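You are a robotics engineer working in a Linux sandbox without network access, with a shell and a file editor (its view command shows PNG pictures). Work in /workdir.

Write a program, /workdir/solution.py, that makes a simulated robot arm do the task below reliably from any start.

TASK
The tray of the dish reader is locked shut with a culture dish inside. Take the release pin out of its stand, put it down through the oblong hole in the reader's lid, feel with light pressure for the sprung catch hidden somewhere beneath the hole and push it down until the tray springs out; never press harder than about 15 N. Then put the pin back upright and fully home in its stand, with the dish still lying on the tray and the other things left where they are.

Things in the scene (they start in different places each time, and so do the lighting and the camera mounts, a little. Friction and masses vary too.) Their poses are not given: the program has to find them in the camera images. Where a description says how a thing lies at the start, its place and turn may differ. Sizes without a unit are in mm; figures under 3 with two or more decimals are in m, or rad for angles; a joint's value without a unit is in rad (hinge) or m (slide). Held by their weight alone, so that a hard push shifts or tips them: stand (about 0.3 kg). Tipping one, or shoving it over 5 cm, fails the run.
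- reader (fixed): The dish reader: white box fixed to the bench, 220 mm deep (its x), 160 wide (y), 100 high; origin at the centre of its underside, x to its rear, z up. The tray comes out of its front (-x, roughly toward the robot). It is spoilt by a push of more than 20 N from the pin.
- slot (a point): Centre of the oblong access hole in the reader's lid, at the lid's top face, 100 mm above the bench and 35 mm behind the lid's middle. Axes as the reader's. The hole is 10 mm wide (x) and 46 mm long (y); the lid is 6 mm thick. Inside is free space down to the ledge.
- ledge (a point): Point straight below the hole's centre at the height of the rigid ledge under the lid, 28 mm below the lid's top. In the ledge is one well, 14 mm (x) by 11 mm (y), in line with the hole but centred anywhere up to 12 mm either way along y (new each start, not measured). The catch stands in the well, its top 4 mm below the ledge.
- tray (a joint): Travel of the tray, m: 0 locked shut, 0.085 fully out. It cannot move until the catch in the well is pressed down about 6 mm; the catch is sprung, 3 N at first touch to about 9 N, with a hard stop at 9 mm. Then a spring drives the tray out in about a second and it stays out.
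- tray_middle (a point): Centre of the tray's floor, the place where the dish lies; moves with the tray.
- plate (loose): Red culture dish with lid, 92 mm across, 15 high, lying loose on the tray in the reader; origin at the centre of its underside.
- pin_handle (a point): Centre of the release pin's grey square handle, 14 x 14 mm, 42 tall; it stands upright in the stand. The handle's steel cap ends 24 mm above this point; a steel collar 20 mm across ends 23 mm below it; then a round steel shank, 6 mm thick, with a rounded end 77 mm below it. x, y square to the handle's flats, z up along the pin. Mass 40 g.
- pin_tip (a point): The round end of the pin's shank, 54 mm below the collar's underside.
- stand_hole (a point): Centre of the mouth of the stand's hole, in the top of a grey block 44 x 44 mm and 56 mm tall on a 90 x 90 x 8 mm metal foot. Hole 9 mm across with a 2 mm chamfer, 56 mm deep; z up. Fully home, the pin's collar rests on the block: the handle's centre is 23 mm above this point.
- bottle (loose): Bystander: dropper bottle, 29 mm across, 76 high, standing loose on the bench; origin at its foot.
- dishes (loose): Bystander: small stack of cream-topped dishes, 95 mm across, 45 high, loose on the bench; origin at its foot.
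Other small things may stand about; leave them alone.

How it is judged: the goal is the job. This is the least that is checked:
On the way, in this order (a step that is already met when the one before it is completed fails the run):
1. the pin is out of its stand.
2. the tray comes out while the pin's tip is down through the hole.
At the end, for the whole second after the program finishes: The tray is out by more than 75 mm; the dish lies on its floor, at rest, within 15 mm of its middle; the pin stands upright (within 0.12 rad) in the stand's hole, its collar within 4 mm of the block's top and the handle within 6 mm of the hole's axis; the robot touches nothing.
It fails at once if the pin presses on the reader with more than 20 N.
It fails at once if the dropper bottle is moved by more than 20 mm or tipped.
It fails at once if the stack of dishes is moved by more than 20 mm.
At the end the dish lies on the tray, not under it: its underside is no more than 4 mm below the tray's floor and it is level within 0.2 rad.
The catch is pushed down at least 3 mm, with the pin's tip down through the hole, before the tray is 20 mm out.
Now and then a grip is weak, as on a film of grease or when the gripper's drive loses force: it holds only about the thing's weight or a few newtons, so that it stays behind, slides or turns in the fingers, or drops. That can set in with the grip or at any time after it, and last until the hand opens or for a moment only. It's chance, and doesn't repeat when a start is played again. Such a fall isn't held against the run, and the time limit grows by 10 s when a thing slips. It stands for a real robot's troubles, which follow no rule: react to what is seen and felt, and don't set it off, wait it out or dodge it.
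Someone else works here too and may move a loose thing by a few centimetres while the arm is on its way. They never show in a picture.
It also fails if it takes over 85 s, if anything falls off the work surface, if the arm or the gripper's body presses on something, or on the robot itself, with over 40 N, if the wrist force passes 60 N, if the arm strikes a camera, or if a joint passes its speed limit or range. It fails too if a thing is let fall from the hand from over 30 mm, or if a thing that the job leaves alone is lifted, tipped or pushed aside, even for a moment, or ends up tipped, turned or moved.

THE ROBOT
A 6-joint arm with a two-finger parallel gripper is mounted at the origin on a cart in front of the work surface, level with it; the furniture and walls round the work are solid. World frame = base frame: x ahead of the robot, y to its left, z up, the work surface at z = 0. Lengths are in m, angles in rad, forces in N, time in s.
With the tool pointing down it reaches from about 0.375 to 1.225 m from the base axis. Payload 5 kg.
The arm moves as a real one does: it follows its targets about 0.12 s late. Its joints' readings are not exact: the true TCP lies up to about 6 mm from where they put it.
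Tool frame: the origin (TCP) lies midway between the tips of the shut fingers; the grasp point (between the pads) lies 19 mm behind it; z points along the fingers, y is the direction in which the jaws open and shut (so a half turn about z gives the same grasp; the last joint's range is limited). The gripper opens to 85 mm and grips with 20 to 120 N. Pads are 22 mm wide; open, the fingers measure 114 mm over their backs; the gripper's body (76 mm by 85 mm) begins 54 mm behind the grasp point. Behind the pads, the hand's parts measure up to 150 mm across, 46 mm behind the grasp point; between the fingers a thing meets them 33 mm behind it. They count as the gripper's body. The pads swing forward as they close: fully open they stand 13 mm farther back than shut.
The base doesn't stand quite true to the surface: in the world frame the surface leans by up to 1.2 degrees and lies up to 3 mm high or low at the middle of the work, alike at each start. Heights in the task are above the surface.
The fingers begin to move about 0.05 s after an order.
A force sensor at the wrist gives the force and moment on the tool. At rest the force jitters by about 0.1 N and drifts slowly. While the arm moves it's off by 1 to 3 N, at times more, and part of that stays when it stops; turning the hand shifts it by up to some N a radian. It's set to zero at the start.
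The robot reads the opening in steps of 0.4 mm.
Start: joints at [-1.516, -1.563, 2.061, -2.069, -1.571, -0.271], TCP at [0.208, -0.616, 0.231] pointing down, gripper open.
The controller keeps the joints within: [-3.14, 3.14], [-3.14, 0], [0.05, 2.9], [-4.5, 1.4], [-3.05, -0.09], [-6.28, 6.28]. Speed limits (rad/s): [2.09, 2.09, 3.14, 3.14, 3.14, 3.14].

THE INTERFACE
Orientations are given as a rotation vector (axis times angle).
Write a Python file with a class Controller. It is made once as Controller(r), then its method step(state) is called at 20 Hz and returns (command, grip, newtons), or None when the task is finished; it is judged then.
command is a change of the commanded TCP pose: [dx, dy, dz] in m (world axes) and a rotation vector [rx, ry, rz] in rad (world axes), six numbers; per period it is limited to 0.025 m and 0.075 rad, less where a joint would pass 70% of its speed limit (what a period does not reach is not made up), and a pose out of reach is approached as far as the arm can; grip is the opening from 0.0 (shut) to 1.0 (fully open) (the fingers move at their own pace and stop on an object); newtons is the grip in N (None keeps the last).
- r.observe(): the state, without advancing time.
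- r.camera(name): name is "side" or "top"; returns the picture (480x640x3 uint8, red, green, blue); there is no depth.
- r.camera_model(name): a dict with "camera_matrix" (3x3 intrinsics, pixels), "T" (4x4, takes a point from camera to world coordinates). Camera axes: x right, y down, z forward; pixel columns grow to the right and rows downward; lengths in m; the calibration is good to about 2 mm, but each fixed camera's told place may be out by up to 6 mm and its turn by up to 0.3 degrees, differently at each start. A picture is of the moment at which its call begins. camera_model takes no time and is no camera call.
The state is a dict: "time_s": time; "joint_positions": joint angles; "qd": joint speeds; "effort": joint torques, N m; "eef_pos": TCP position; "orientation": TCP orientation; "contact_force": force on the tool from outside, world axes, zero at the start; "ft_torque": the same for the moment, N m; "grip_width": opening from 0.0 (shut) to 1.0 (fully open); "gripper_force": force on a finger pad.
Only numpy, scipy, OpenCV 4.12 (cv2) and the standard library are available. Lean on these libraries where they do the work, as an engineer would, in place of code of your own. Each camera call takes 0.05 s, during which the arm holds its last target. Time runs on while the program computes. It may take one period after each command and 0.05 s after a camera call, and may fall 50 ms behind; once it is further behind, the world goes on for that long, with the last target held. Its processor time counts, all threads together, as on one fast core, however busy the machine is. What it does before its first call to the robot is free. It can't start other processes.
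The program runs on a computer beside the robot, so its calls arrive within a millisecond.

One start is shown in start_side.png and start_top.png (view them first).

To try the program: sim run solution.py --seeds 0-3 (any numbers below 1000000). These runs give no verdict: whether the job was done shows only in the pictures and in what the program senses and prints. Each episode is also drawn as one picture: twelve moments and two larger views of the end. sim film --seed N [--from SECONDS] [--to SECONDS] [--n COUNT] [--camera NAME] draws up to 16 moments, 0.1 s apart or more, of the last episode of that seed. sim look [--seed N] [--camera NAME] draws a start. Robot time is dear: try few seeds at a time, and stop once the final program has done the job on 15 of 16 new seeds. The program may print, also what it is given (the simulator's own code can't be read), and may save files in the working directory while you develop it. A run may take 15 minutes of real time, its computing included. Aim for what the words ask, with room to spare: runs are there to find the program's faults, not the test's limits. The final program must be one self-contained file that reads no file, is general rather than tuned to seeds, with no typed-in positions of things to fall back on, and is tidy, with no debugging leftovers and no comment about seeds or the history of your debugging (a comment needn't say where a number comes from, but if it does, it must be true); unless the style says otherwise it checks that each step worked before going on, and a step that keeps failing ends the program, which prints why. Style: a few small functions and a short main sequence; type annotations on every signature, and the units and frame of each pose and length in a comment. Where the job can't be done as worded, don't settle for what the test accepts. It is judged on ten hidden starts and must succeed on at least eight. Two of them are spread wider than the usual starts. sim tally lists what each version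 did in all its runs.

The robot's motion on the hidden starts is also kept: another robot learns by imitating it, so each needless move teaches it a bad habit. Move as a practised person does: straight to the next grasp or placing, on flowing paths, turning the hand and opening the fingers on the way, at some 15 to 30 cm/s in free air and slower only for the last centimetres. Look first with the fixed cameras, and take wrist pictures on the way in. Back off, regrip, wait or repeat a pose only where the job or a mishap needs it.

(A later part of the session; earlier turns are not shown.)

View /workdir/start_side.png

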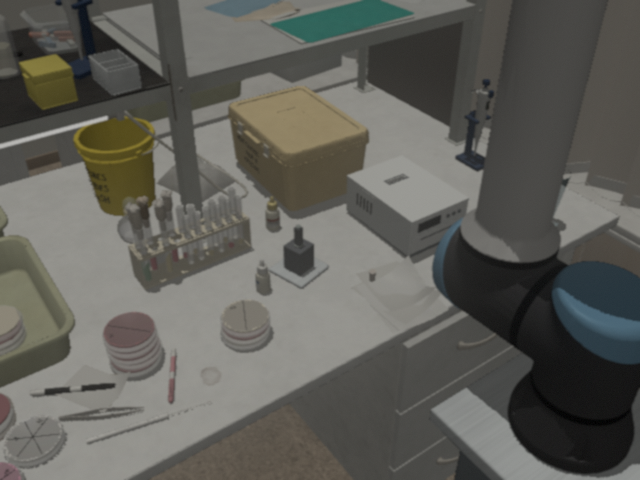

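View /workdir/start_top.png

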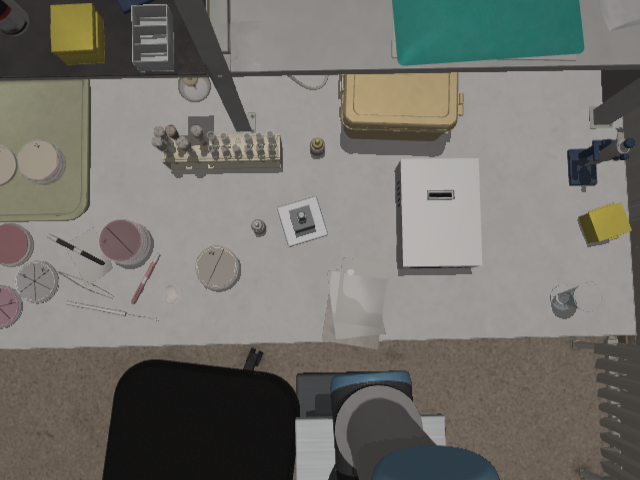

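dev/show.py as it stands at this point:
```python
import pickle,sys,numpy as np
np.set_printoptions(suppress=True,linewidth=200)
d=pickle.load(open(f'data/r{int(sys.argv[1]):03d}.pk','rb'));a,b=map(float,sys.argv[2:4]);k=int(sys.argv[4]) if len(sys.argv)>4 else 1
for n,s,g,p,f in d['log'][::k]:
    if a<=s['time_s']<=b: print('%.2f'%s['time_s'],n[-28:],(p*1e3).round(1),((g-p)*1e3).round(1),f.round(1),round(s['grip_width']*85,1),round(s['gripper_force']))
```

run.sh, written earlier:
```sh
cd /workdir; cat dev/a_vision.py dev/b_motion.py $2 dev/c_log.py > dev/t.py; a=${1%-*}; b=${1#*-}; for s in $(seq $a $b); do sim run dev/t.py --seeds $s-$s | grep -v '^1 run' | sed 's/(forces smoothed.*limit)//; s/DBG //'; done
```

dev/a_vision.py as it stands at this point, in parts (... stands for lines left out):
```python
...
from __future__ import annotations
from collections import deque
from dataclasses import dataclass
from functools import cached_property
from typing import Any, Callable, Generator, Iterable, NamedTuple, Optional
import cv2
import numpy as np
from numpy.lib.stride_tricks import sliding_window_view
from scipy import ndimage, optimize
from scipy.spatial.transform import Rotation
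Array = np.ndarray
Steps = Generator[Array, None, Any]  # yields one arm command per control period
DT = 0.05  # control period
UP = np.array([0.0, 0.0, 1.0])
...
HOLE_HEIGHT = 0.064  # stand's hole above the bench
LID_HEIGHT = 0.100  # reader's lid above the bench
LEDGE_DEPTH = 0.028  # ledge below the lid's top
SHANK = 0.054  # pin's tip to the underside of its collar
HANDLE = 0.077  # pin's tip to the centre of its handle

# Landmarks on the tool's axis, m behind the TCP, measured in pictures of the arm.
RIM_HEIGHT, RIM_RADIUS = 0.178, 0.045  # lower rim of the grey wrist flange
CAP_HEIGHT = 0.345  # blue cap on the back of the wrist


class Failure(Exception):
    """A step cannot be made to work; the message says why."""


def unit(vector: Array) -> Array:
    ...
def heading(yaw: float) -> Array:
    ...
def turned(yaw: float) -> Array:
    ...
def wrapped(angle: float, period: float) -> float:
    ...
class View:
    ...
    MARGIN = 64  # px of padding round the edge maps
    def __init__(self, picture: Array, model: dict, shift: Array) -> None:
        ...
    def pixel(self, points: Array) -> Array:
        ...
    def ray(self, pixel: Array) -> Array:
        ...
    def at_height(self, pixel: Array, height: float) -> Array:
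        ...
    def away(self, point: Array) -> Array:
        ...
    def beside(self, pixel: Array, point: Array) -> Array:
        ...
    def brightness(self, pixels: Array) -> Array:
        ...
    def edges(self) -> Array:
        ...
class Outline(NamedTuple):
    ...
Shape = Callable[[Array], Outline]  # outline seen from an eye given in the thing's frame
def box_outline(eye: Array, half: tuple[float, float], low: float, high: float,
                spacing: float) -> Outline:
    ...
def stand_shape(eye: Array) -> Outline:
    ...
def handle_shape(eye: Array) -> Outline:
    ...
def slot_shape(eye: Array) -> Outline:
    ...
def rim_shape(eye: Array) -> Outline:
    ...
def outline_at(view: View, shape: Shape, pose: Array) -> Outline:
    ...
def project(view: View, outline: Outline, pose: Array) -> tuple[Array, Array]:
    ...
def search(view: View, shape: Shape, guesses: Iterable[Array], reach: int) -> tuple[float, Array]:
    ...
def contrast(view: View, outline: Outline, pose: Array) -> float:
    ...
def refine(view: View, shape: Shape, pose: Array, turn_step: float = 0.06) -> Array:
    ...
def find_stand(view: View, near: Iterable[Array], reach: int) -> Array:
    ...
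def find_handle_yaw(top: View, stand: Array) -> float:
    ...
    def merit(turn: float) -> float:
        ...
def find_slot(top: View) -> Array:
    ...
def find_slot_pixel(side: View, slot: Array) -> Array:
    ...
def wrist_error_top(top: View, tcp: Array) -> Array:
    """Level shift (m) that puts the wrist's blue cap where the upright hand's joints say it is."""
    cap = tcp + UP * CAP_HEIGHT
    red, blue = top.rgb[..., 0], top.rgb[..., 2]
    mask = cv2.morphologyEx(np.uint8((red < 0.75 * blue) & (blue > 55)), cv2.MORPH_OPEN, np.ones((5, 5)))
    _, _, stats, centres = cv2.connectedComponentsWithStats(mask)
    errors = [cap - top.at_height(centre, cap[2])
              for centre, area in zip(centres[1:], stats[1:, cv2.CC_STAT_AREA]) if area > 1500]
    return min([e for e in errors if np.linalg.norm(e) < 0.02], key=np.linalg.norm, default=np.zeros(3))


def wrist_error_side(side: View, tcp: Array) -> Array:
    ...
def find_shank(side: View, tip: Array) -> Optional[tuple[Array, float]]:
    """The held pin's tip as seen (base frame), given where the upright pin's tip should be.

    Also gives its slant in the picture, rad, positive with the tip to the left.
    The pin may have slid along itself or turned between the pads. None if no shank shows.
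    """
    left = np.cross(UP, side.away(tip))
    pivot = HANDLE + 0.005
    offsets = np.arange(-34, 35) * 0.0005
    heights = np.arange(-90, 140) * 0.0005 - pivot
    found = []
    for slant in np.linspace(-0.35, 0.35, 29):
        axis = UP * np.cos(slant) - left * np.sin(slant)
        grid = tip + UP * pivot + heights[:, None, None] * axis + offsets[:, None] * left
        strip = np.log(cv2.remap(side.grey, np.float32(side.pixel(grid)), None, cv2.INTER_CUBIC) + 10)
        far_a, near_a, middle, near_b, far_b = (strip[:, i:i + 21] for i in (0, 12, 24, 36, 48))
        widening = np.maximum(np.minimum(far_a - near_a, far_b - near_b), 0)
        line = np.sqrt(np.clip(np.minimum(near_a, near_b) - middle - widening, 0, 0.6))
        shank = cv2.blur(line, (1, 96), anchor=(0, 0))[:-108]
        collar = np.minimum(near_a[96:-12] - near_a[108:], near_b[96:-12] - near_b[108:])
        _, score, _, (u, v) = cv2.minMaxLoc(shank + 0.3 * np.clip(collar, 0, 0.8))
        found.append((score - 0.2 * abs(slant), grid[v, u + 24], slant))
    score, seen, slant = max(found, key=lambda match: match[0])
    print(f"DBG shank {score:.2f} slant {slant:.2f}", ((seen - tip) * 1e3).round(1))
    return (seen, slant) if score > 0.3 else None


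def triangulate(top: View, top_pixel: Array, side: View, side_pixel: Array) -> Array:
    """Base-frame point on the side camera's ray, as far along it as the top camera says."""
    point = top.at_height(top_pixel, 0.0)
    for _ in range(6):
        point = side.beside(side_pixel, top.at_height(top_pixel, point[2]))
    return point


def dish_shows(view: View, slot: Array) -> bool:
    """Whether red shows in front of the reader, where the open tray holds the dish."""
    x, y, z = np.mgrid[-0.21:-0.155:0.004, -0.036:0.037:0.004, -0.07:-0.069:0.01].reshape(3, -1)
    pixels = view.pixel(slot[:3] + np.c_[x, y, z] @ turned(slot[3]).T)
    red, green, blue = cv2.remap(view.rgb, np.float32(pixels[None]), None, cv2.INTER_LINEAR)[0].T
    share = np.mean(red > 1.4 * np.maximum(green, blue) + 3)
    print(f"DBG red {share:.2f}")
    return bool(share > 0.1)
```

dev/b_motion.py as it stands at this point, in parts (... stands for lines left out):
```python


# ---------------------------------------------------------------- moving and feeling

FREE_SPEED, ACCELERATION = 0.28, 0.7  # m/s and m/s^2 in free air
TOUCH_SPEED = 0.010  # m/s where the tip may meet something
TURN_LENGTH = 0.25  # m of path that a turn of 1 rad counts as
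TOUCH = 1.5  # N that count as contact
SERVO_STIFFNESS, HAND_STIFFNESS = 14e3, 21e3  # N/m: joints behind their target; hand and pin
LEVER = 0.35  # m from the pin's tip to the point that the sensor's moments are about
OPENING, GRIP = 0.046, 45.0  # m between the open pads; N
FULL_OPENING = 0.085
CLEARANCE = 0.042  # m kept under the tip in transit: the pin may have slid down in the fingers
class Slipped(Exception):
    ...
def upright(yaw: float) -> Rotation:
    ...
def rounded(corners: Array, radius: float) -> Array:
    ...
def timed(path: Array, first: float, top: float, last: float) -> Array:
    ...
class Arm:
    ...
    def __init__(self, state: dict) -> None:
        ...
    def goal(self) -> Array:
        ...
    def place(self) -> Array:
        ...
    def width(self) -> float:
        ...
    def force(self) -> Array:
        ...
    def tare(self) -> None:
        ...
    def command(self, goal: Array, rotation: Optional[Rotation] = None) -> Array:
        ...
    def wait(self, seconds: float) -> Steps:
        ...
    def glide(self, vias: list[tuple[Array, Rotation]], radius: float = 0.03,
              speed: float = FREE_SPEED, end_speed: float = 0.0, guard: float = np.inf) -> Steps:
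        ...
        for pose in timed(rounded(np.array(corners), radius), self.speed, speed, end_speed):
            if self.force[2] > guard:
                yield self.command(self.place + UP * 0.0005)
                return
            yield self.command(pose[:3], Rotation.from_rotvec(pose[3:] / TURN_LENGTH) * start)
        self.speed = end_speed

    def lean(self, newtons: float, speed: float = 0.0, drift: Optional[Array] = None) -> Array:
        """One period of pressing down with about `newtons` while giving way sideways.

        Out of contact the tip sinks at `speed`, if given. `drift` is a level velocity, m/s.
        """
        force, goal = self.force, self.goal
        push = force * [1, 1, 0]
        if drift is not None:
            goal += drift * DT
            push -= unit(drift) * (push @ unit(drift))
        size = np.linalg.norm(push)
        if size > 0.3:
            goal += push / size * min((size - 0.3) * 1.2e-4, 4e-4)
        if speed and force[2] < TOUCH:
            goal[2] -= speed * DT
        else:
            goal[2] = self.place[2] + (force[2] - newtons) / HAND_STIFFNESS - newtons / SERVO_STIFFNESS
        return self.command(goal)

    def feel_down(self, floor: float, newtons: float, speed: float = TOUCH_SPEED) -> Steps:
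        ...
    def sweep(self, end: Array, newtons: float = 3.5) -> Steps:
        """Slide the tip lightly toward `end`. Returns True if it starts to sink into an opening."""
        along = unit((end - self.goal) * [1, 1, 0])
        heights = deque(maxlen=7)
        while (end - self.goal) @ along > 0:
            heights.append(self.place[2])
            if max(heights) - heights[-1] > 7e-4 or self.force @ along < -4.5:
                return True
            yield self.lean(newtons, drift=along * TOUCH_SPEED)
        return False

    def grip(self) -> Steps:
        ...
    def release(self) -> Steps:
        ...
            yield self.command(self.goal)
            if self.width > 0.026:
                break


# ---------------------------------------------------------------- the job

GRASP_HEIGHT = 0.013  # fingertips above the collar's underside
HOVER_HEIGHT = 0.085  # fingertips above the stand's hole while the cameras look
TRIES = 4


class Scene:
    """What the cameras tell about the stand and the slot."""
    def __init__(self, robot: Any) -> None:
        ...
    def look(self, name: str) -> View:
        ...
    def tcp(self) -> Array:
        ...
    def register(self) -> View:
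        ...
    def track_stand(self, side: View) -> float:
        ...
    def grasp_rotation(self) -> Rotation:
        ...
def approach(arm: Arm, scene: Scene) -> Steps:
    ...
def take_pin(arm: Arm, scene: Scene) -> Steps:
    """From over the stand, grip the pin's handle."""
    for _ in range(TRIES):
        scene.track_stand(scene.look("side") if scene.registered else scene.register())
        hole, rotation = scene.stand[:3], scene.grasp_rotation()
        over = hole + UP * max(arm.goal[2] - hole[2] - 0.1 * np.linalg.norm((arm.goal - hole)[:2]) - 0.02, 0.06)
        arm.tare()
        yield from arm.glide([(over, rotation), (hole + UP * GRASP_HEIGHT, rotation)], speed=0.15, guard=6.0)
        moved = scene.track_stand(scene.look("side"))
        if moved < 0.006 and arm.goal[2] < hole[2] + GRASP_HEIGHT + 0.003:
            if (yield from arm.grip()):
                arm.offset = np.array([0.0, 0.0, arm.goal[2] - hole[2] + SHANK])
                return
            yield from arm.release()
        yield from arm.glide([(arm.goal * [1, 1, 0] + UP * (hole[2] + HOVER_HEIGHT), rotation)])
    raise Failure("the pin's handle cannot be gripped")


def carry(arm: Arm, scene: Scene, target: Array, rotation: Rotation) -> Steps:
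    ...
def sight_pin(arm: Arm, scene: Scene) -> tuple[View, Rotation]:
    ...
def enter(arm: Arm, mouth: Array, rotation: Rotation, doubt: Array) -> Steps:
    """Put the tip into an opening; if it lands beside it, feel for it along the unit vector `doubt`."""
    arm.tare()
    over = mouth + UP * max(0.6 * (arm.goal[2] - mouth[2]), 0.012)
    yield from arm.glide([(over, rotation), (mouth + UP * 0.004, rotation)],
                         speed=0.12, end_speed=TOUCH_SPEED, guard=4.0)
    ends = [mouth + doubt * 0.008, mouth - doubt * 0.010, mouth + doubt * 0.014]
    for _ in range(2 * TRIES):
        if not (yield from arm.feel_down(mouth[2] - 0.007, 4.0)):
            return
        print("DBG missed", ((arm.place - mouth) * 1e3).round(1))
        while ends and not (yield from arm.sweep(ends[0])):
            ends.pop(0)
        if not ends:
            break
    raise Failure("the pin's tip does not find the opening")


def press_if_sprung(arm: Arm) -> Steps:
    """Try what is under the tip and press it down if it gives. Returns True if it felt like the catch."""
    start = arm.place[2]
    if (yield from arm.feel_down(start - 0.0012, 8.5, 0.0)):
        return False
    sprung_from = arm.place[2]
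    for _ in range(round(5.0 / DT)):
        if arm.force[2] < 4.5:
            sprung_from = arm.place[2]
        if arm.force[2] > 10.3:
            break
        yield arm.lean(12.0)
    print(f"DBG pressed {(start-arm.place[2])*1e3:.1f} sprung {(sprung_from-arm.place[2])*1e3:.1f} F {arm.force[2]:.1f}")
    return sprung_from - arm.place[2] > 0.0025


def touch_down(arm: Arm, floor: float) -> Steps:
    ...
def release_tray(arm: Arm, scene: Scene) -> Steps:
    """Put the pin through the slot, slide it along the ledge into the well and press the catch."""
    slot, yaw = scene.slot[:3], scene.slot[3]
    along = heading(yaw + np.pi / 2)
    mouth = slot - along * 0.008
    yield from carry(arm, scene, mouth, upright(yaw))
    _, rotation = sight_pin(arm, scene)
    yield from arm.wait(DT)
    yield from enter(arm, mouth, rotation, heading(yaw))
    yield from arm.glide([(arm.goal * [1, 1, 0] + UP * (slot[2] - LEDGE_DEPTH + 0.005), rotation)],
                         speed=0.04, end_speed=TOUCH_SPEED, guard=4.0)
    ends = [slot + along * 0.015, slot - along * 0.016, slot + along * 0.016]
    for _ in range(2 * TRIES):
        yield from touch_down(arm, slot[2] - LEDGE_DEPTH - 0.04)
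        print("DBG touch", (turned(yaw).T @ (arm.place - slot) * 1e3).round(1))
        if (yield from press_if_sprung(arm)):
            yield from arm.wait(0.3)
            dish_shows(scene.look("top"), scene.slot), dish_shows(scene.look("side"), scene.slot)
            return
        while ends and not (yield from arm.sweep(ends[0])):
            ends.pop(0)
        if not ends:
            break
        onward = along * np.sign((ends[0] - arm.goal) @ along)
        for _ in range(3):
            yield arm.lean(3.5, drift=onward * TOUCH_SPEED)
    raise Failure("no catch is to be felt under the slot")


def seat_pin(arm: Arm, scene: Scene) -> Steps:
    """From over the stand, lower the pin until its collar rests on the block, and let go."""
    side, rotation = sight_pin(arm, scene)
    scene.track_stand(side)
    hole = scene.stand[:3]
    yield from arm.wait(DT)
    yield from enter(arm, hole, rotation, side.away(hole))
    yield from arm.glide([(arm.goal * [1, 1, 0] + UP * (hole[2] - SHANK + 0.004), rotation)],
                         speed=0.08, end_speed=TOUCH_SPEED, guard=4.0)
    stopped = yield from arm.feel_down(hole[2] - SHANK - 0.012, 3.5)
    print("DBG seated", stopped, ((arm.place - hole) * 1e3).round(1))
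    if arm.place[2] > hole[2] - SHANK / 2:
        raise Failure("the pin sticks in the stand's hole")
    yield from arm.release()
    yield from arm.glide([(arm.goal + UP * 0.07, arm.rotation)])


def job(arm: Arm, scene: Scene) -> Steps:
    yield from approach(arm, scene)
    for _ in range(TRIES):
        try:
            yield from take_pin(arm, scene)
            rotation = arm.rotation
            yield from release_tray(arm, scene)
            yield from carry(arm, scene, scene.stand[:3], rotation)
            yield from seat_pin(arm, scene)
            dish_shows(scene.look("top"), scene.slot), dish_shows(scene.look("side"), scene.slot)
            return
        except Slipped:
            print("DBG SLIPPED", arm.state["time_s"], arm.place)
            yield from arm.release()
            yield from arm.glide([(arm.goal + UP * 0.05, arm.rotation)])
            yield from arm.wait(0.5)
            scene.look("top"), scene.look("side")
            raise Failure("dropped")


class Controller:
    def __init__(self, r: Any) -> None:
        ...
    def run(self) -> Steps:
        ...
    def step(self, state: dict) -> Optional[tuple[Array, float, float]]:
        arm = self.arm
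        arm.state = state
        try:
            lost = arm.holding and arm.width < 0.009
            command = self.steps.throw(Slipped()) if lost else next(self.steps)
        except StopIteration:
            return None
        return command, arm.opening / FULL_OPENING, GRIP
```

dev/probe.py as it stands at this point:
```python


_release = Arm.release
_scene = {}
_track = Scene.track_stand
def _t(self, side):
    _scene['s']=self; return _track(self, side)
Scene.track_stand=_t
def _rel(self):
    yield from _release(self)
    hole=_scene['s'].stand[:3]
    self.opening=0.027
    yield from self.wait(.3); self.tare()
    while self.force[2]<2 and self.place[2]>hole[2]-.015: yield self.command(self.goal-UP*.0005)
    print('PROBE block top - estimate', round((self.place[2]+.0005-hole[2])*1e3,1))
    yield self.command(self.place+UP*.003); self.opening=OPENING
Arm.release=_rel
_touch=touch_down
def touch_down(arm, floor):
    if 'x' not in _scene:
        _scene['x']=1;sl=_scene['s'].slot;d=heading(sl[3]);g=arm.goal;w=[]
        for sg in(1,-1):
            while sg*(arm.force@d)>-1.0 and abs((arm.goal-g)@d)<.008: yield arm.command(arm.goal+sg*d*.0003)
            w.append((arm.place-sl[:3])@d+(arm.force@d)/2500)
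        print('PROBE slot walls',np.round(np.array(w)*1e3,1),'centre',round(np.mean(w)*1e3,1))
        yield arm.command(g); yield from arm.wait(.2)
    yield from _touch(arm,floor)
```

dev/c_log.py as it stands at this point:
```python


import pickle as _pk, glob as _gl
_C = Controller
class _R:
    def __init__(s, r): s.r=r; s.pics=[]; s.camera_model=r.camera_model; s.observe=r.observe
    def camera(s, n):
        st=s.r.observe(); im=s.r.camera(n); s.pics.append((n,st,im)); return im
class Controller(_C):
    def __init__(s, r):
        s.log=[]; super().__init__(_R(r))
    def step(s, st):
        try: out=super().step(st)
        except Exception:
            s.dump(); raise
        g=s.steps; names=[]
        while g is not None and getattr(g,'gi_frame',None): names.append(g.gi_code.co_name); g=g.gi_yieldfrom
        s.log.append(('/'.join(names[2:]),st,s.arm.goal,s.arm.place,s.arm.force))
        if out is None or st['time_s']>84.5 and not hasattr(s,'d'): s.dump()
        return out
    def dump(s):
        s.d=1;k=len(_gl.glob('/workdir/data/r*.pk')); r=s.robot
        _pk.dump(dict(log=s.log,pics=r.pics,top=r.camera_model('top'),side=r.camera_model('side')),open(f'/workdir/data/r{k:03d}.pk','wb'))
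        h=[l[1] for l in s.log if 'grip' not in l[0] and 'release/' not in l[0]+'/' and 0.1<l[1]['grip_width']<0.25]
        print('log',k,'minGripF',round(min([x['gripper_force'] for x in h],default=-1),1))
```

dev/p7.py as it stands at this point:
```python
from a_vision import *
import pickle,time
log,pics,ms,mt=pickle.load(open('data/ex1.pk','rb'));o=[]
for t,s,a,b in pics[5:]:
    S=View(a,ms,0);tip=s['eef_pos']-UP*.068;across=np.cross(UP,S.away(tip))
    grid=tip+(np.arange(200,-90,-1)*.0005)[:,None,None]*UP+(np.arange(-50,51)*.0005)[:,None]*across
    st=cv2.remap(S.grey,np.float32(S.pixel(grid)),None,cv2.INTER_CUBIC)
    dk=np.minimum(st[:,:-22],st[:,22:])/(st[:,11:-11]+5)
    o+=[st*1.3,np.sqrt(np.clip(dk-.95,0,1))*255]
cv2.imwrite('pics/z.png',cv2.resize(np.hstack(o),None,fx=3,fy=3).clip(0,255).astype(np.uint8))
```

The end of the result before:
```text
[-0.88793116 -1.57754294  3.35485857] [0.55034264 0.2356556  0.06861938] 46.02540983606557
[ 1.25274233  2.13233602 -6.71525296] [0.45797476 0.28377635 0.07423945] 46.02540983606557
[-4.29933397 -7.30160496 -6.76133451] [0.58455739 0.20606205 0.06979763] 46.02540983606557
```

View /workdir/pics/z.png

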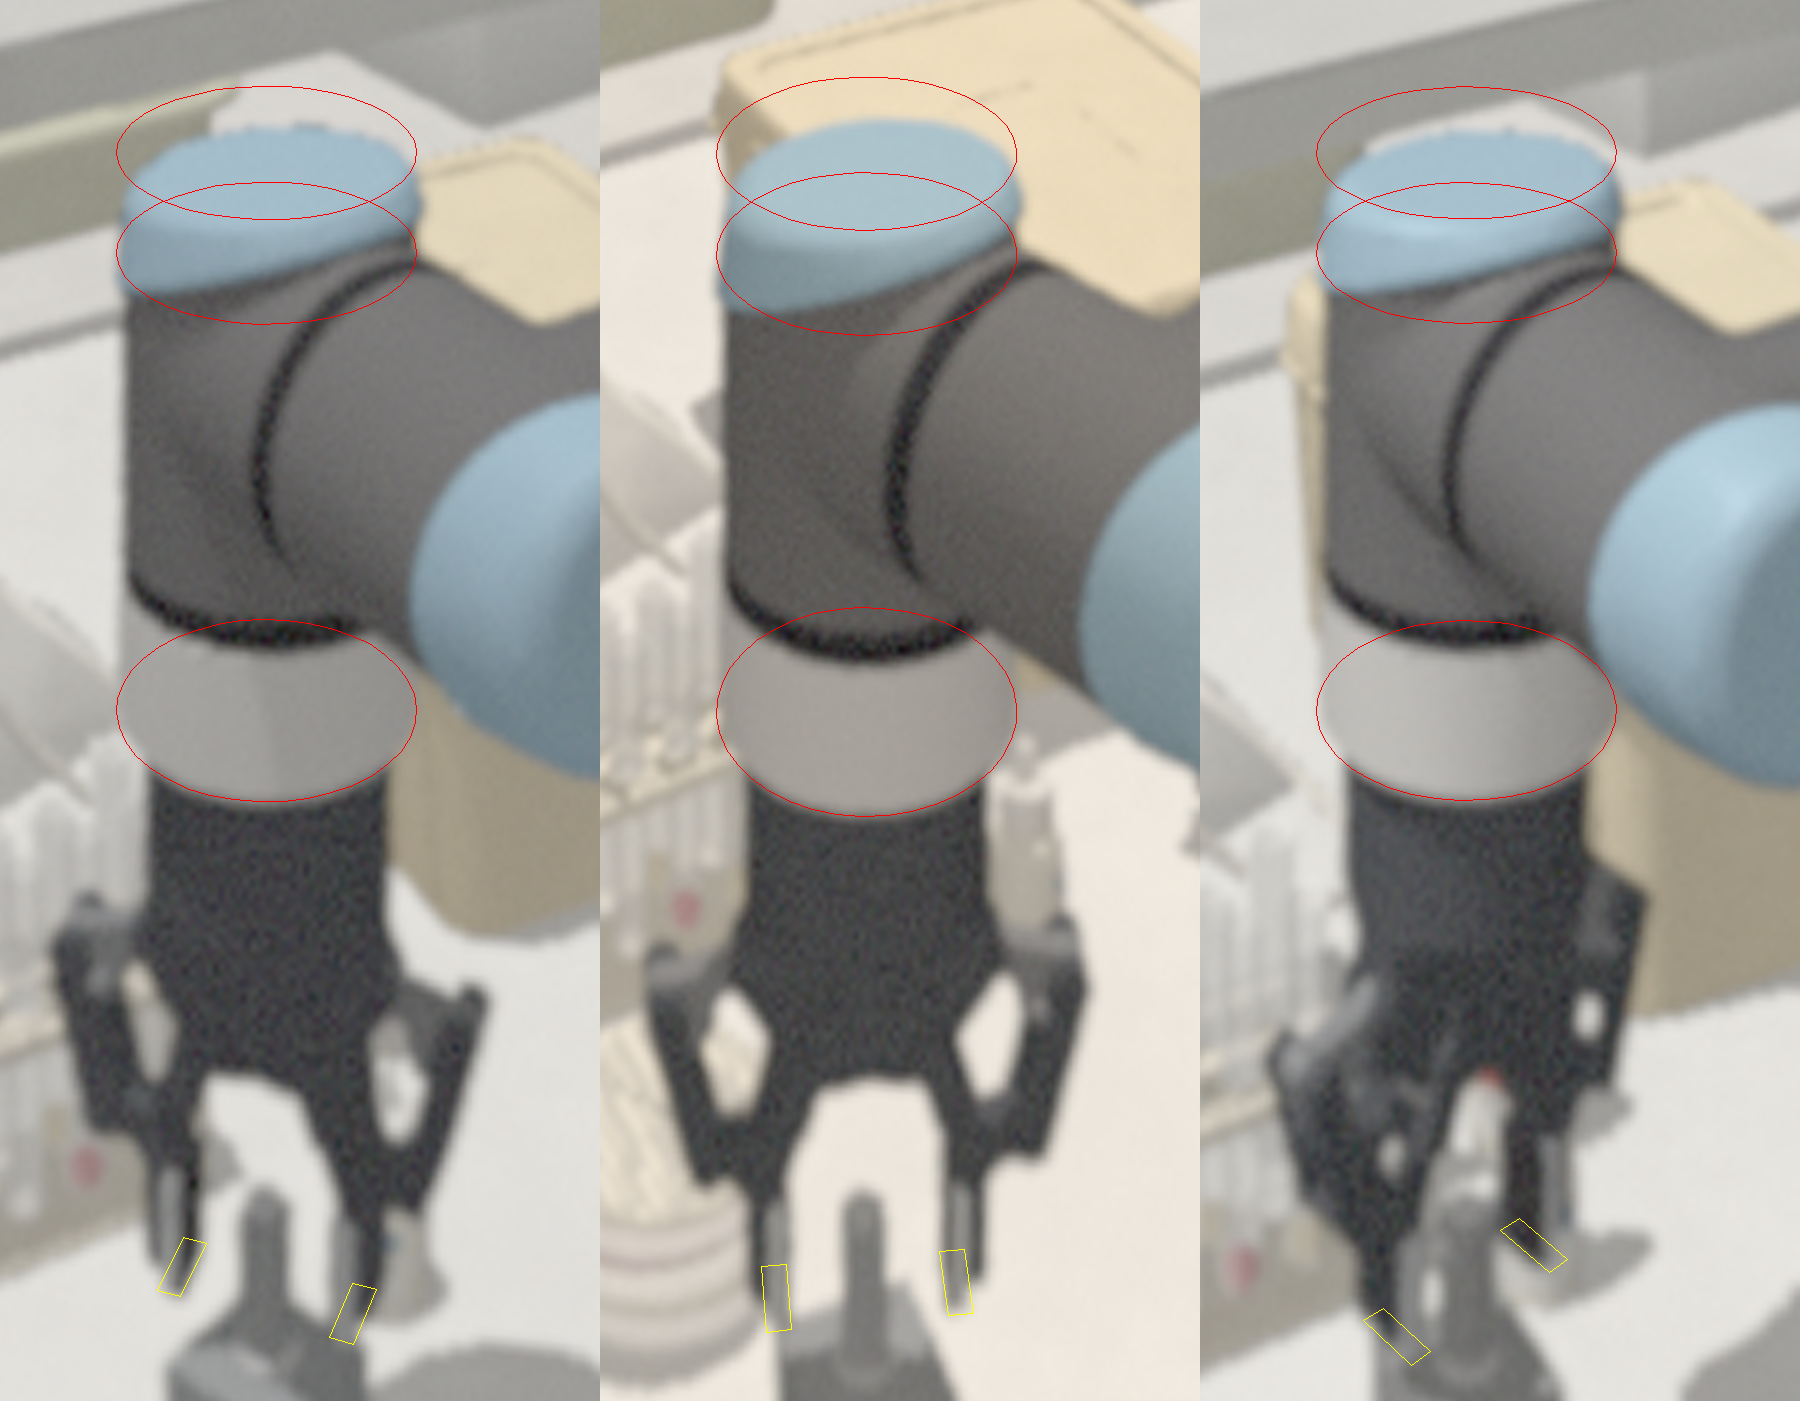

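```bash
cd /workdir; python3 dev/show.py 1 6 10 2 | cut -c1-200 | awk '{print $1,$2,$(NF-1),$NF}' | tr '\n' ';'; python3 - <<'E'
s=open('dev/a_vision.py').read()
s=s.replace("0.178, 0.045","0.176, 0.045").replace("CAP_HEIGHT = 0.345  # blue cap on the back of the wrist","CAP_HEIGHT, CAP_INSET = 0.325, 0.005  # blue cap on the back of the wrist; it shows nearer the base")
s=s.replace("cap = tcp + UP * CAP_HEIGHT","cap = tcp + UP * CAP_HEIGHT - unit(tcp * [1, 1, 0]) * CAP_INSET")
a=s.index("def dish_shows")
s=s[:a]+'''def dish_shows(before: View, now: View, slot: Array) -> bool:
    """Whether the place where the open tray holds the dish has turned red."""
    x, y = np.mgrid[-0.205:-0.15:0.004, -0.036:0.037:0.004].reshape(2, -1)
    pixels = now.pixel(slot[:3] + np.c_[x, y, np.full_like(x, -0.062)] @ turned(slot[3]).T)
    old, new = (cv2.remap(view.rgb, np.float32(pixels[None]), None, cv2.INTER_LINEAR)[0] + 5
                for view in (before, now))
    redder = (new[:, 0] / new[:, 1]) / np.median(old[:, 0] / old[:, 1])
    print(f"DBG red {np.mean(redder > 1.15):.2f}")
    return bool(np.mean(redder > 1.15) > 0.08)
'''
open('dev/a_vision.py','w').write(s)
s=open('dev/b_motion.py').read()
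s=s.replace('dish_shows(scene.look("top"), scene.slot), dish_shows(scene.look("side"), scene.slot)','dish_shows(scene.top, scene.look("top"), scene.slot), dish_shows(scene.side, scene.look("side"), scene.slot)')
s=s.replace("TOUCH_SPEED = 0.010  # m/s where the tip may meet something","TOUCH_SPEED, SLIDE_SPEED = 0.007, 0.012  # m/s: down toward a contact, and along it")
s=s.replace("drift=along * TOUCH_SPEED","drift=along * SLIDE_SPEED").replace("drift=onward * TOUCH_SPEED","drift=onward * SLIDE_SPEED")
s=s.replace("        for _ in range(3):\n            yield arm.lean(3.5","        for _ in range(2):\n            yield arm.lean(3.5")
s=s.replace("        yield arm.lean(12.0)\n","        yield arm.lean(12.5, 0.007, 8.0)\n")
s=s.replace("speed: float = 0.0, drift:","speed: float = 0.0, touch: float = TOUCH, drift:").replace("if speed and force[2] < TOUCH:","if speed and force[2] < touch:")
s=s.replace("            yield from arm.wait(0.3)\n","")
s=s.replace("mouth[2] - 0.007, 4.0","mouth[2] - 0.005, 4.0")
s=s.replace("hole[2] - SHANK + 0.004","hole[2] - SHANK + 0.005")
s=s.replace("        return command, arm.opening / FULL_OPENING, GRIP","        if arm.holding and state['gripper_force'] < 25 and not getattr(self,'w',0): self.w=1; print('DBG weak at',state['time_s'])\n        return command, arm.opening / FULL_OPENING, 100 if getattr(self,'w',0) else GRIP")
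open('dev/b_motion.py','w').write(s)
s=open('dev/probe.py').read()
s=s[:s.index('_touch=')].replace("UP*.0005","UP*.0004").replace("    yield from _release(self)\n","    ok=self.width>.011\n    yield from _release(self)\n    if not ok: return\n")
open('dev/probe.py','w').write(s)
s=open('dev/c_log.py').read()
s=s.replace("        print('log',k,","        pk={}\n        for l in s.log: n=l[0].split('/')[0]; pk[n]=max(pk.get(n,0),round(float(np.linalg.norm(l[1]['contact_force'])),1))\n        print(pk,'log',k,")
open('dev/c_log.py','w').write(s)
E
bash dev/run.sh 3-9 dev/probe.py
```

```text
6.08 release_tray/carry/glide 13.5 44;6.18 release_tray/carry/glide 13.5 24;6.28 release_tray/carry/glide 13.9 14;6.38 release_tray/carry/glide 13.9 13;6.48 release_tray/carry/glide 13.9 13;6.58 release_tray/carry/glide 13.9 13;6.68 release_tray/carry/glide 13.9 13;6.78 release_tray/carry/glide 13.9 13;6.88 release_tray/carry/glide 13.9 13;6.98 release_tray/carry/glide 13.9 13;7.08 release_tray/carry/glide 13.9 13;7.18 release_tray/carry/glide 13.9 13;7.28 release_tray/carry/glide 13.9 13;7.38 release_tray/carry/glide 13.9 13;7.48 release_tray/carry/glide 13.9 13;7.58 release_tray/carry/glide 13.9 13;7.68 release_tray/carry/glide 13.9 13;7.78 release_tray/carry/glide 13.9 13;7.88 release_tray/carry/glide 13.9 13;7.98 release_tray/carry/glide 13.9 13;8.08 release_tray/carry/glide 13.9 13;8.18 release_tray/carry/glide 13.9 13;8.28 release_tray/carry/glide 13.9 13;8.38 release_tray/carry/glide 13.9 13;8.48 release_tray/carry/glide 13.9 13;8.58 release_tray/carry/glide 13.9 13;8.68 release_tray/carry/glide 13.9 13;8.78 release_tray/carry/glide 13.9 13;8.88 release_tray/carry/wait 13.9 13;9.03 release_tray/enter/glide 13.9 13;9.13 release_tray/enter/glide 13.9 13;9.23 release_tray/enter/glide 13.9 13;9.33 release_tray/enter/glide 13.9 13;9.43 release_tray/enter/glide 13.9 13;9.53 release_tray/enter/feel_down 13.9 13;9.63 release_tray/enter/feel_down 13.9 13;9.73 release_tray/enter/feel_down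 13.9 13;9.83 release_tray/enter/feel_down 13.9 13;9.93 release_tray/enter/feel_down 13.9 13;seed 3: ran (24.92 s, 0.53 s of it while the program computed)
  peaks : {'wrist_N': 13.07, 'joint_speed': 0.26}
  printed:
    reg [array([-4. ,  3.2,  0. ]), array([ -0. ,  -0. , -11.7])] [ 0.488   0.1142  0.0569 -0.0719] [ 0.5918 -0.1956  0.0937  0.0359]
    stand [0.1 0.2]
    stand [ 0.2 -0.2]
    grip 13.2 45.2
    shank 1.00 slant 0.00 [-1.4 -1.4  3. ]
    touch [ -0.3  -8.  -24.7]
    touch [ -0.6   9.2 -28.9]
    pressed 9.6 sprung 8.3 F 12.9
    red 0.55
    red 0.00
    shank 1.01 slant 0.00 [ 0.9  1.2 -1.5]
    stand [-0.4  0.3]
    seated True [  0.1  -0.  -52.5]
    PROBE block top - estimate 3.4
    red 0.80
    red 0.76
    {'approach': 2.6, 'take_pin': 1.9, 'release_tray': 9.0, 'carry': 12.3, 'seat_pin': 12.2, '': 0.3} log 4 minGripF 44.9
seed 3 drawn, picture: /workdir/pics/film_26_3.png
seed 4: ran (25.34 s, 0.44 s of it while the program computed)
  peaks : {'wrist_N': 14.5, 'joint_speed': 0.26}
  printed:
    reg [array([ 1.3, -2.5,  0. ]), array([ 0.2,  0.2, -4.1])] [ 0.4412  0.1351  0.0552 -0.077 ] [ 0.641  -0.1648  0.089  -0.2599]
    stand [-0.3  0.1]
    stand [0.2 0. ]
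    grip 13.2 44.3
    shank 0.92 slant 0.00 [0.  0.  0.5]
    touch [  0.1  -8.1 -25.6]
    touch [ -0.2  10.7 -29.7]
    pressed 9.6 sprung 8.3 F 10.8
    red 0.71
    red 0.75
    shank 0.96 slant -0.03 [-0.3 -0.4  0.5]
    stand [-0.2 -0. ]
    seated True [  0.1   0.  -52.9]
    PROBE block top - estimate 5.3
    red 0.79
    red 0.76
    {'approach': 2.8, 'take_pin': 2.8, 'release_tray': 8.3, 'carry': 15.0, 'seat_pin': 15.0, '': 1.0} log 5 minGripF 44.0
seed 4 drawn, picture: /workdir/pics/film_27_4.png
seed 5: ran (22.18 s, 0.43 s of it while the program computed)
  peaks : {'wrist_N': 10.11, 'joint_speed': 0.22}
  printed:
    reg [array([-3.5,  1.3,  0. ]), array([ 0.1,  0.1, -8.6])] [ 0.6076  0.0598  0.0553 -0.0666] [ 0.6329 -0.1175  0.0912 -0.1412]
    stand [-0.2  0.3]
    stand [-0.2 -0.3]
    grip 13.5 44.5
    shank 1.01 slant 0.00 [0.3 0.4 1.5]
    touch [ -0.   -8.3 -29.2]
    pressed 9.7 sprung 8.4 F 11.0
    red 0.78
    red 0.76
    shank 0.49 slant 0.00 [0. 0. 0.]
    stand [0.1 0.5]
    seated True [  0.1  -0.1 -52.5]
    PROBE block top - estimate 3.8
    red 0.00
    red 0.76
    {'approach': 2.8, 'take_pin': 1.7, 'release_tray': 7.7, 'carry': 10.5, 'seat_pin': 9.9, '': 0.8} log 6 minGripF 44.2
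seed 5 drawn, picture: /workdir/pics/film_28_5.png
seed 6: ran (24.63 s, 0.43 s of it while the program computed)
  peaks : {'wrist_N': 13.06, 'joint_speed': 0.29}
  printed:
    reg [array([-2.8,  0.4,  0. ]), array([ -1.2,  -1.5, -10.5])] [0.4307 0.1164 0.0548 1.0836] [ 0.6204 -0.1865  0.0905 -0.0858]
    stand [-0.1  0.4]
    stand [0.3 0.7]
    grip 13.5 43.9
    shank 0.90 slant 0.00 [-2.1 -2.2  4. ]
    touch [ -1.4  -8.  -23.9]
    touch [ -1.7   7.9 -28.1]
    pressed 9.4 sprung 8.1 F 10.7
    red 0.78
    red 0.28
    shank 0.97 slant 0.00 [ 2.2  2.7 -0.5]
    stand [ 0.3 -0.4]
    seated True [ -0.4   0.3 -50.4]
    PROBE block top - estimate 6.3
    red 0.78
    red 0.81
    {'approach': 2.7, 'take_pin': 1.9, 'release_tray': 10.7, 'carry': 12.4, 'seat_pin': 14.3, '': 1.2} log 7 minGripF 43.7
seed 6 drawn, picture: /workdir/pics/film_29_6.png
seed 7: ran (23.75 s, 0.45 s of it while the program computed)
  peaks : {'wrist_N': 16.21, 'joint_speed': 0.25}
  printed:
    reg [array([-3. , -0.1,  0. ]), array([-2.3, -3.4, -7.8])] [0.5039 0.1371 0.0519 1.3328] [ 0.6254 -0.1095  0.0885 -0.1643]
    stand [-0.1  0.1]
    stand [-0.4  0.4]
    grip 14.2 43.7
    shank 0.98 slant -0.03 [-1.9 -2.2  4. ]
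    touch [ -0.1  -7.9 -24.3]
    touch [ -0.3   7.1 -28.5]
    pressed 9.6 sprung 8.3 F 10.8
    red 0.68
    red 0.76
    shank 1.01 slant 0.00 [ 0.8  1.2 -1. ]
    stand [ 0.1 -0.5]
    seated True [  0.1  -0.  -50.9]
    PROBE block top - estimate 7.9
    red 0.76
    red 0.75
    {'approach': 2.6, 'take_pin': 1.9, 'release_tray': 9.4, 'carry': 16.3, 'seat_pin': 12.3, '': 1.4} log 8 minGripF 43.7
seed 7 drawn, picture: /workdir/pics/film_30_7.png
seed 8: ran (22.7 s, 0.35 s of it while the program computed)
  peaks : {'wrist_N': 16.68, 'joint_speed': 0.31}
  printed:
    reg [array([-3.6,  2.1,  0. ]), array([  3.9,   5. , -13.4])] [0.4985 0.1166 0.0563 1.2567] [ 0.6041 -0.0845  0.0916  0.1946]
    stand [-0.  0.]
    stand [-0.1 -0.1]
    grip 13.2 45.1
    shank 0.87 slant -0.03 [-1.4 -1.5  1.5]
    touch [  0.   -8.  -29.9]
    pressed 9.5 sprung 8.2 F 10.7
    red 0.65
    red 0.77
    shank 0.55 slant 0.00 [0.6 0.8 0. ]
    stand [0.3 0. ]
    seated True [ -0.2   0.2 -52.5]
    PROBE block top - estimate 3.8
    red 0.79
    red 0.76
    {'approach': 2.8, 'take_pin': 1.9, 'release_tray': 8.0, 'carry': 16.4, 'seat_pin': 12.6, '': 1.1} log 9 minGripF 44.7
seed 8 drawn, picture: /workdir/pics/film_31_8.png
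seed 9: ran (22.93 s, 0.28 s of it while the program computed)
  peaks : {'wrist_N': 11.37, 'joint_speed': 0.2}
  printed:
    reg [array([-11.5,  -1.3,   0. ]), array([-4. , -5.4,  1.7])] [0.5701 0.0581 0.0521 1.0738] [ 0.638  -0.1817  0.0883  0.1412]
    stand [-0.8  0.6]
    stand [ 0.1 -0.1]
    grip 14.6 43.7
    shank 0.94 slant -0.03 [-1.  -1.1  2.5]
    touch [ -0.   -8.  -28.5]
    pressed 9.8 sprung 8.5 F 12.4
    red 0.81
    red 0.12
    shank 0.54 slant -0.03 [-0.1 -0.1 -3.5]
    stand [ 0.1 -0.1]
    seated True [ -0.   -0.4 -54.9]
    PROBE block top - estimate 7.4
    red 0.58
    red 0.77
    {'approach': 3.0, 'take_pin': 1.5, 'release_tray': 8.7, 'carry': 11.4, 'seat_pin': 12.5, '': 1.3} log 10 minGripF 43.7
seed 9 drawn, picture: /workdir/pics/film_32_9.png
```

```bash
cd /workdir; python3 - <<'E'
s=open('dev/a_vision.py').read()
s=s.replace("0.176, 0.045","0.180, 0.045").replace("0.325, 0.005","0.325, 0.007")
s=s.replace("(1, 96), anchor=(0, 0))[:-108]","(1, 100), anchor=(0, 0))[:-112]").replace("near_a[96:-12] - near_a[108:], near_b[96:-12] - near_b[108:]","near_a[100:-12] - near_a[112:], near_b[100:-12] - near_b[112:]")
open('dev/a_vision.py','w').write(s)
s=open('dev/b_motion.py').read()
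s=s.replace("GRASP_HEIGHT = 0.013","GRASP_HEIGHT = 0.009")
s=s.replace('''            yield from arm.release()
            yield from arm.glide([(arm.goal + UP * 0.05, arm.rotation)])
''','''            yield from arm.release()
            yield from arm.glide([(arm.goal * [1, 1, 0] + UP * 0.25, arm.rotation), (heading(-1.0) * 0.58 + UP * 0.25, arm.rotation)])
''')
open('dev/b_motion.py','w').write(s)
E
cat > dev/drop.py <<'E'


_D = Controller
class Controller(_D):
    def step(s, st):
        out=super().step(st); a=s.arm
        if out is None: return out
        g=s.steps; names=[]
        while g is not None and getattr(g,'gi_frame',None): names.append(g.gi_code.co_name); g=g.gi_yieldfrom
        if not hasattr(s,'t0') and a.holding and WHEN(names,a.place,a): s.t0=st['time_s']; print('STAGED',s.t0,a.place.round(3))
        if hasattr(s,'t0') and st['time_s']<s.t0+LONG: out=(out[0],WIDE/85,out[2])
        return out
LONG,WIDE=.45,19
E
mk(){ (cat dev/drop.py; echo "WHEN=lambda n,p,a: $1"; echo "$2") > dev/d.py; }
mk "'carry' in n and p[1]<0.13 and p[2]>.14"; bash dev/run.sh 10-10 dev/d.py | grep -v 'stand \[\|reg'
mk "'enter' in n"; bash dev/run.sh 11-11 dev/d.py| grep -v 'stand \[\|reg'
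mk "'sweep' in n or 'press_if_sprung' in n"; bash dev/run.sh 12-12 dev/d.py| grep -v 'stand \[\|reg'
mk "'carry' in n and p[1]<-0.03 and p[2]>.14"; bash dev/run.sh 14-14 dev/d.py| grep -v 'stand \[\|reg'
python3 - <<'E'
import pickle,numpy as np,cv2
o=[]
for k in(11,12,13,14):
    P=pickle.load(open(f'data/r{k:03d}.pk','rb'))['pics']
    o.append(np.hstack([cv2.resize(P[i][2][120:330,200:560,::-1],None,fx=2.4,fy=2.4,interpolation=cv2.INTER_CUBIC) for i in(-2,-1)]))
cv2.imwrite('pics/z.png',np.vstack(o))
E
```

View /workdir/pics/z.png

```text
seed 10: ran (12.42 s, 0.32 s of it while the program computed)
  peaks : {'wrist_N': 2.85, 'joint_speed': 0.26}
  printed:
    grip 13.2 45.2
    STAGED 7.2167 [0.516 0.127 0.158]
    weak at 7.3167
    SLIPPED 7.8667 [ 0.57712579 -0.04181354  0.15827356]
    Stopped: dropped.
    {'approach': 2.5, 'take_pin': 2.3, 'release_tray': 3.8, 'release': 5.1, 'glide': 3.0, 'wait': 2.0, '': 0.5} log 11 minGripF 0.0
seed 10 drawn, picture: /workdir/pics/film_33_10.png
seed 11: ran (12.87 s, 0.33 s of it while the program computed)
  peaks : {'wrist_N': 1.55, 'joint_speed': 0.25}
  printed:
    grip 13.2 45.4
    shank 0.70 slant 0.00 [ 0.7  0.7 -1. ]
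    STAGED 7.775 [ 0.589 -0.17   0.139]
    weak at 7.875
    SLIPPED 8.375 [ 0.58818588 -0.17050178  0.10316619]
    Stopped: dropped.
    {'approach': 3.3, 'take_pin': 1.7, 'release_tray': 2.6, 'release': 0.7, 'glide': 2.2, 'wait': 0.9, '': 0.4} log 12 minGripF 0.0
seed 11 drawn, picture: /workdir/pics/film_34_11.png
seed 12: ran (16.71 s, 0.36 s of it while the program computed)
  peaks : {'wrist_N': 4.8, 'joint_speed': 0.25}
  printed:
    grip 13.2 44.7
    shank 1.00 slant 0.00 [0. 0. 2.]
    touch [ -0.   -8.  -27.4]
    STAGED 11.2583 [ 0.597 -0.108  0.069]
    weak at 11.3583
    SLIPPED 11.8583 [ 0.59646456 -0.10754228  0.06562624]
    Stopped: dropped.
    {'approach': 2.8, 'take_pin': 2.0, 'release_tray': 7.2, 'release': 0.7, 'glide': 2.4, 'wait': 1.7, '': 0.4} log 13 minGripF 0.0
seed 12 drawn, picture: /workdir/pics/film_35_12.png
seed 14: ran (13.57 s, 0.42 s of it while the program computed)
  peaks : {'wrist_N': 2.95, 'joint_speed': 0.24}
  printed:
    grip 13.2 44.1
    STAGED 8.5167 [ 0.61  -0.041  0.16 ]
    weak at 8.6167
    SLIPPED 9.1167 [ 0.63735664 -0.17317832  0.15294641]
    Stopped: dropped.
    {'approach': 2.6, 'take_pin': 1.7, 'release_tray': 3.1, 'release': 1.3, 'glide': 2.3, 'wait': 0.7, '': 0.6} log 14 minGripF 0.0
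seed 14 drawn, picture: /workdir/pics/film_36_14.png
```

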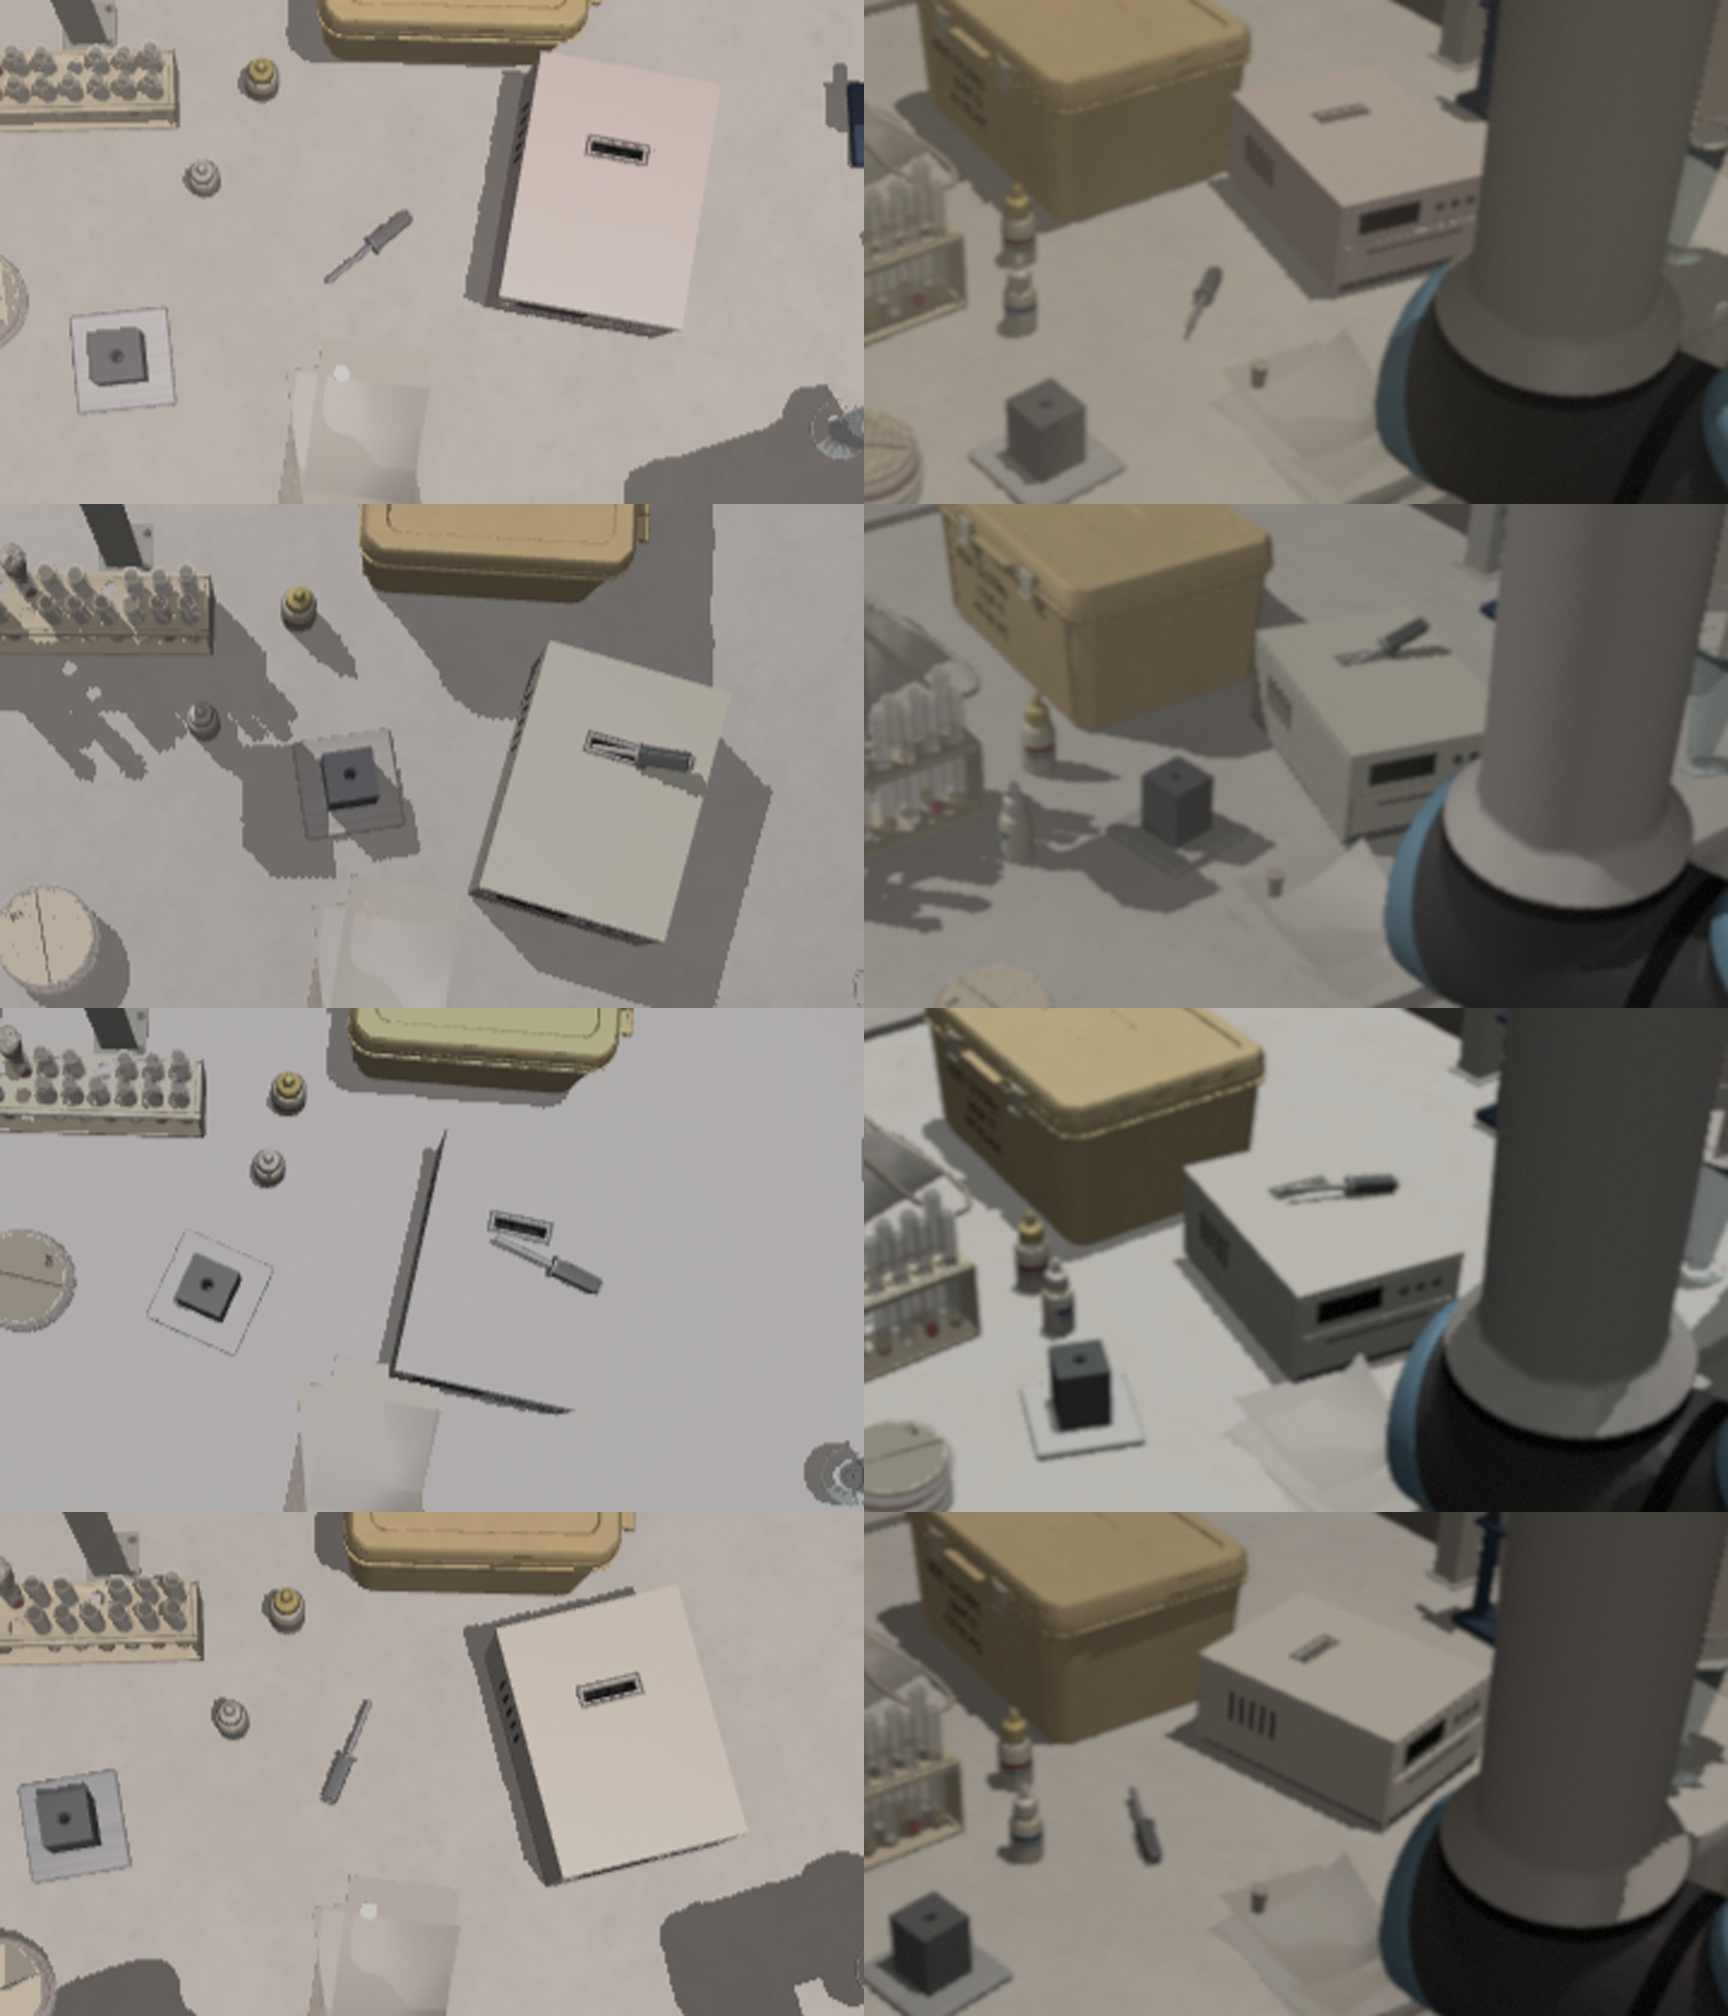

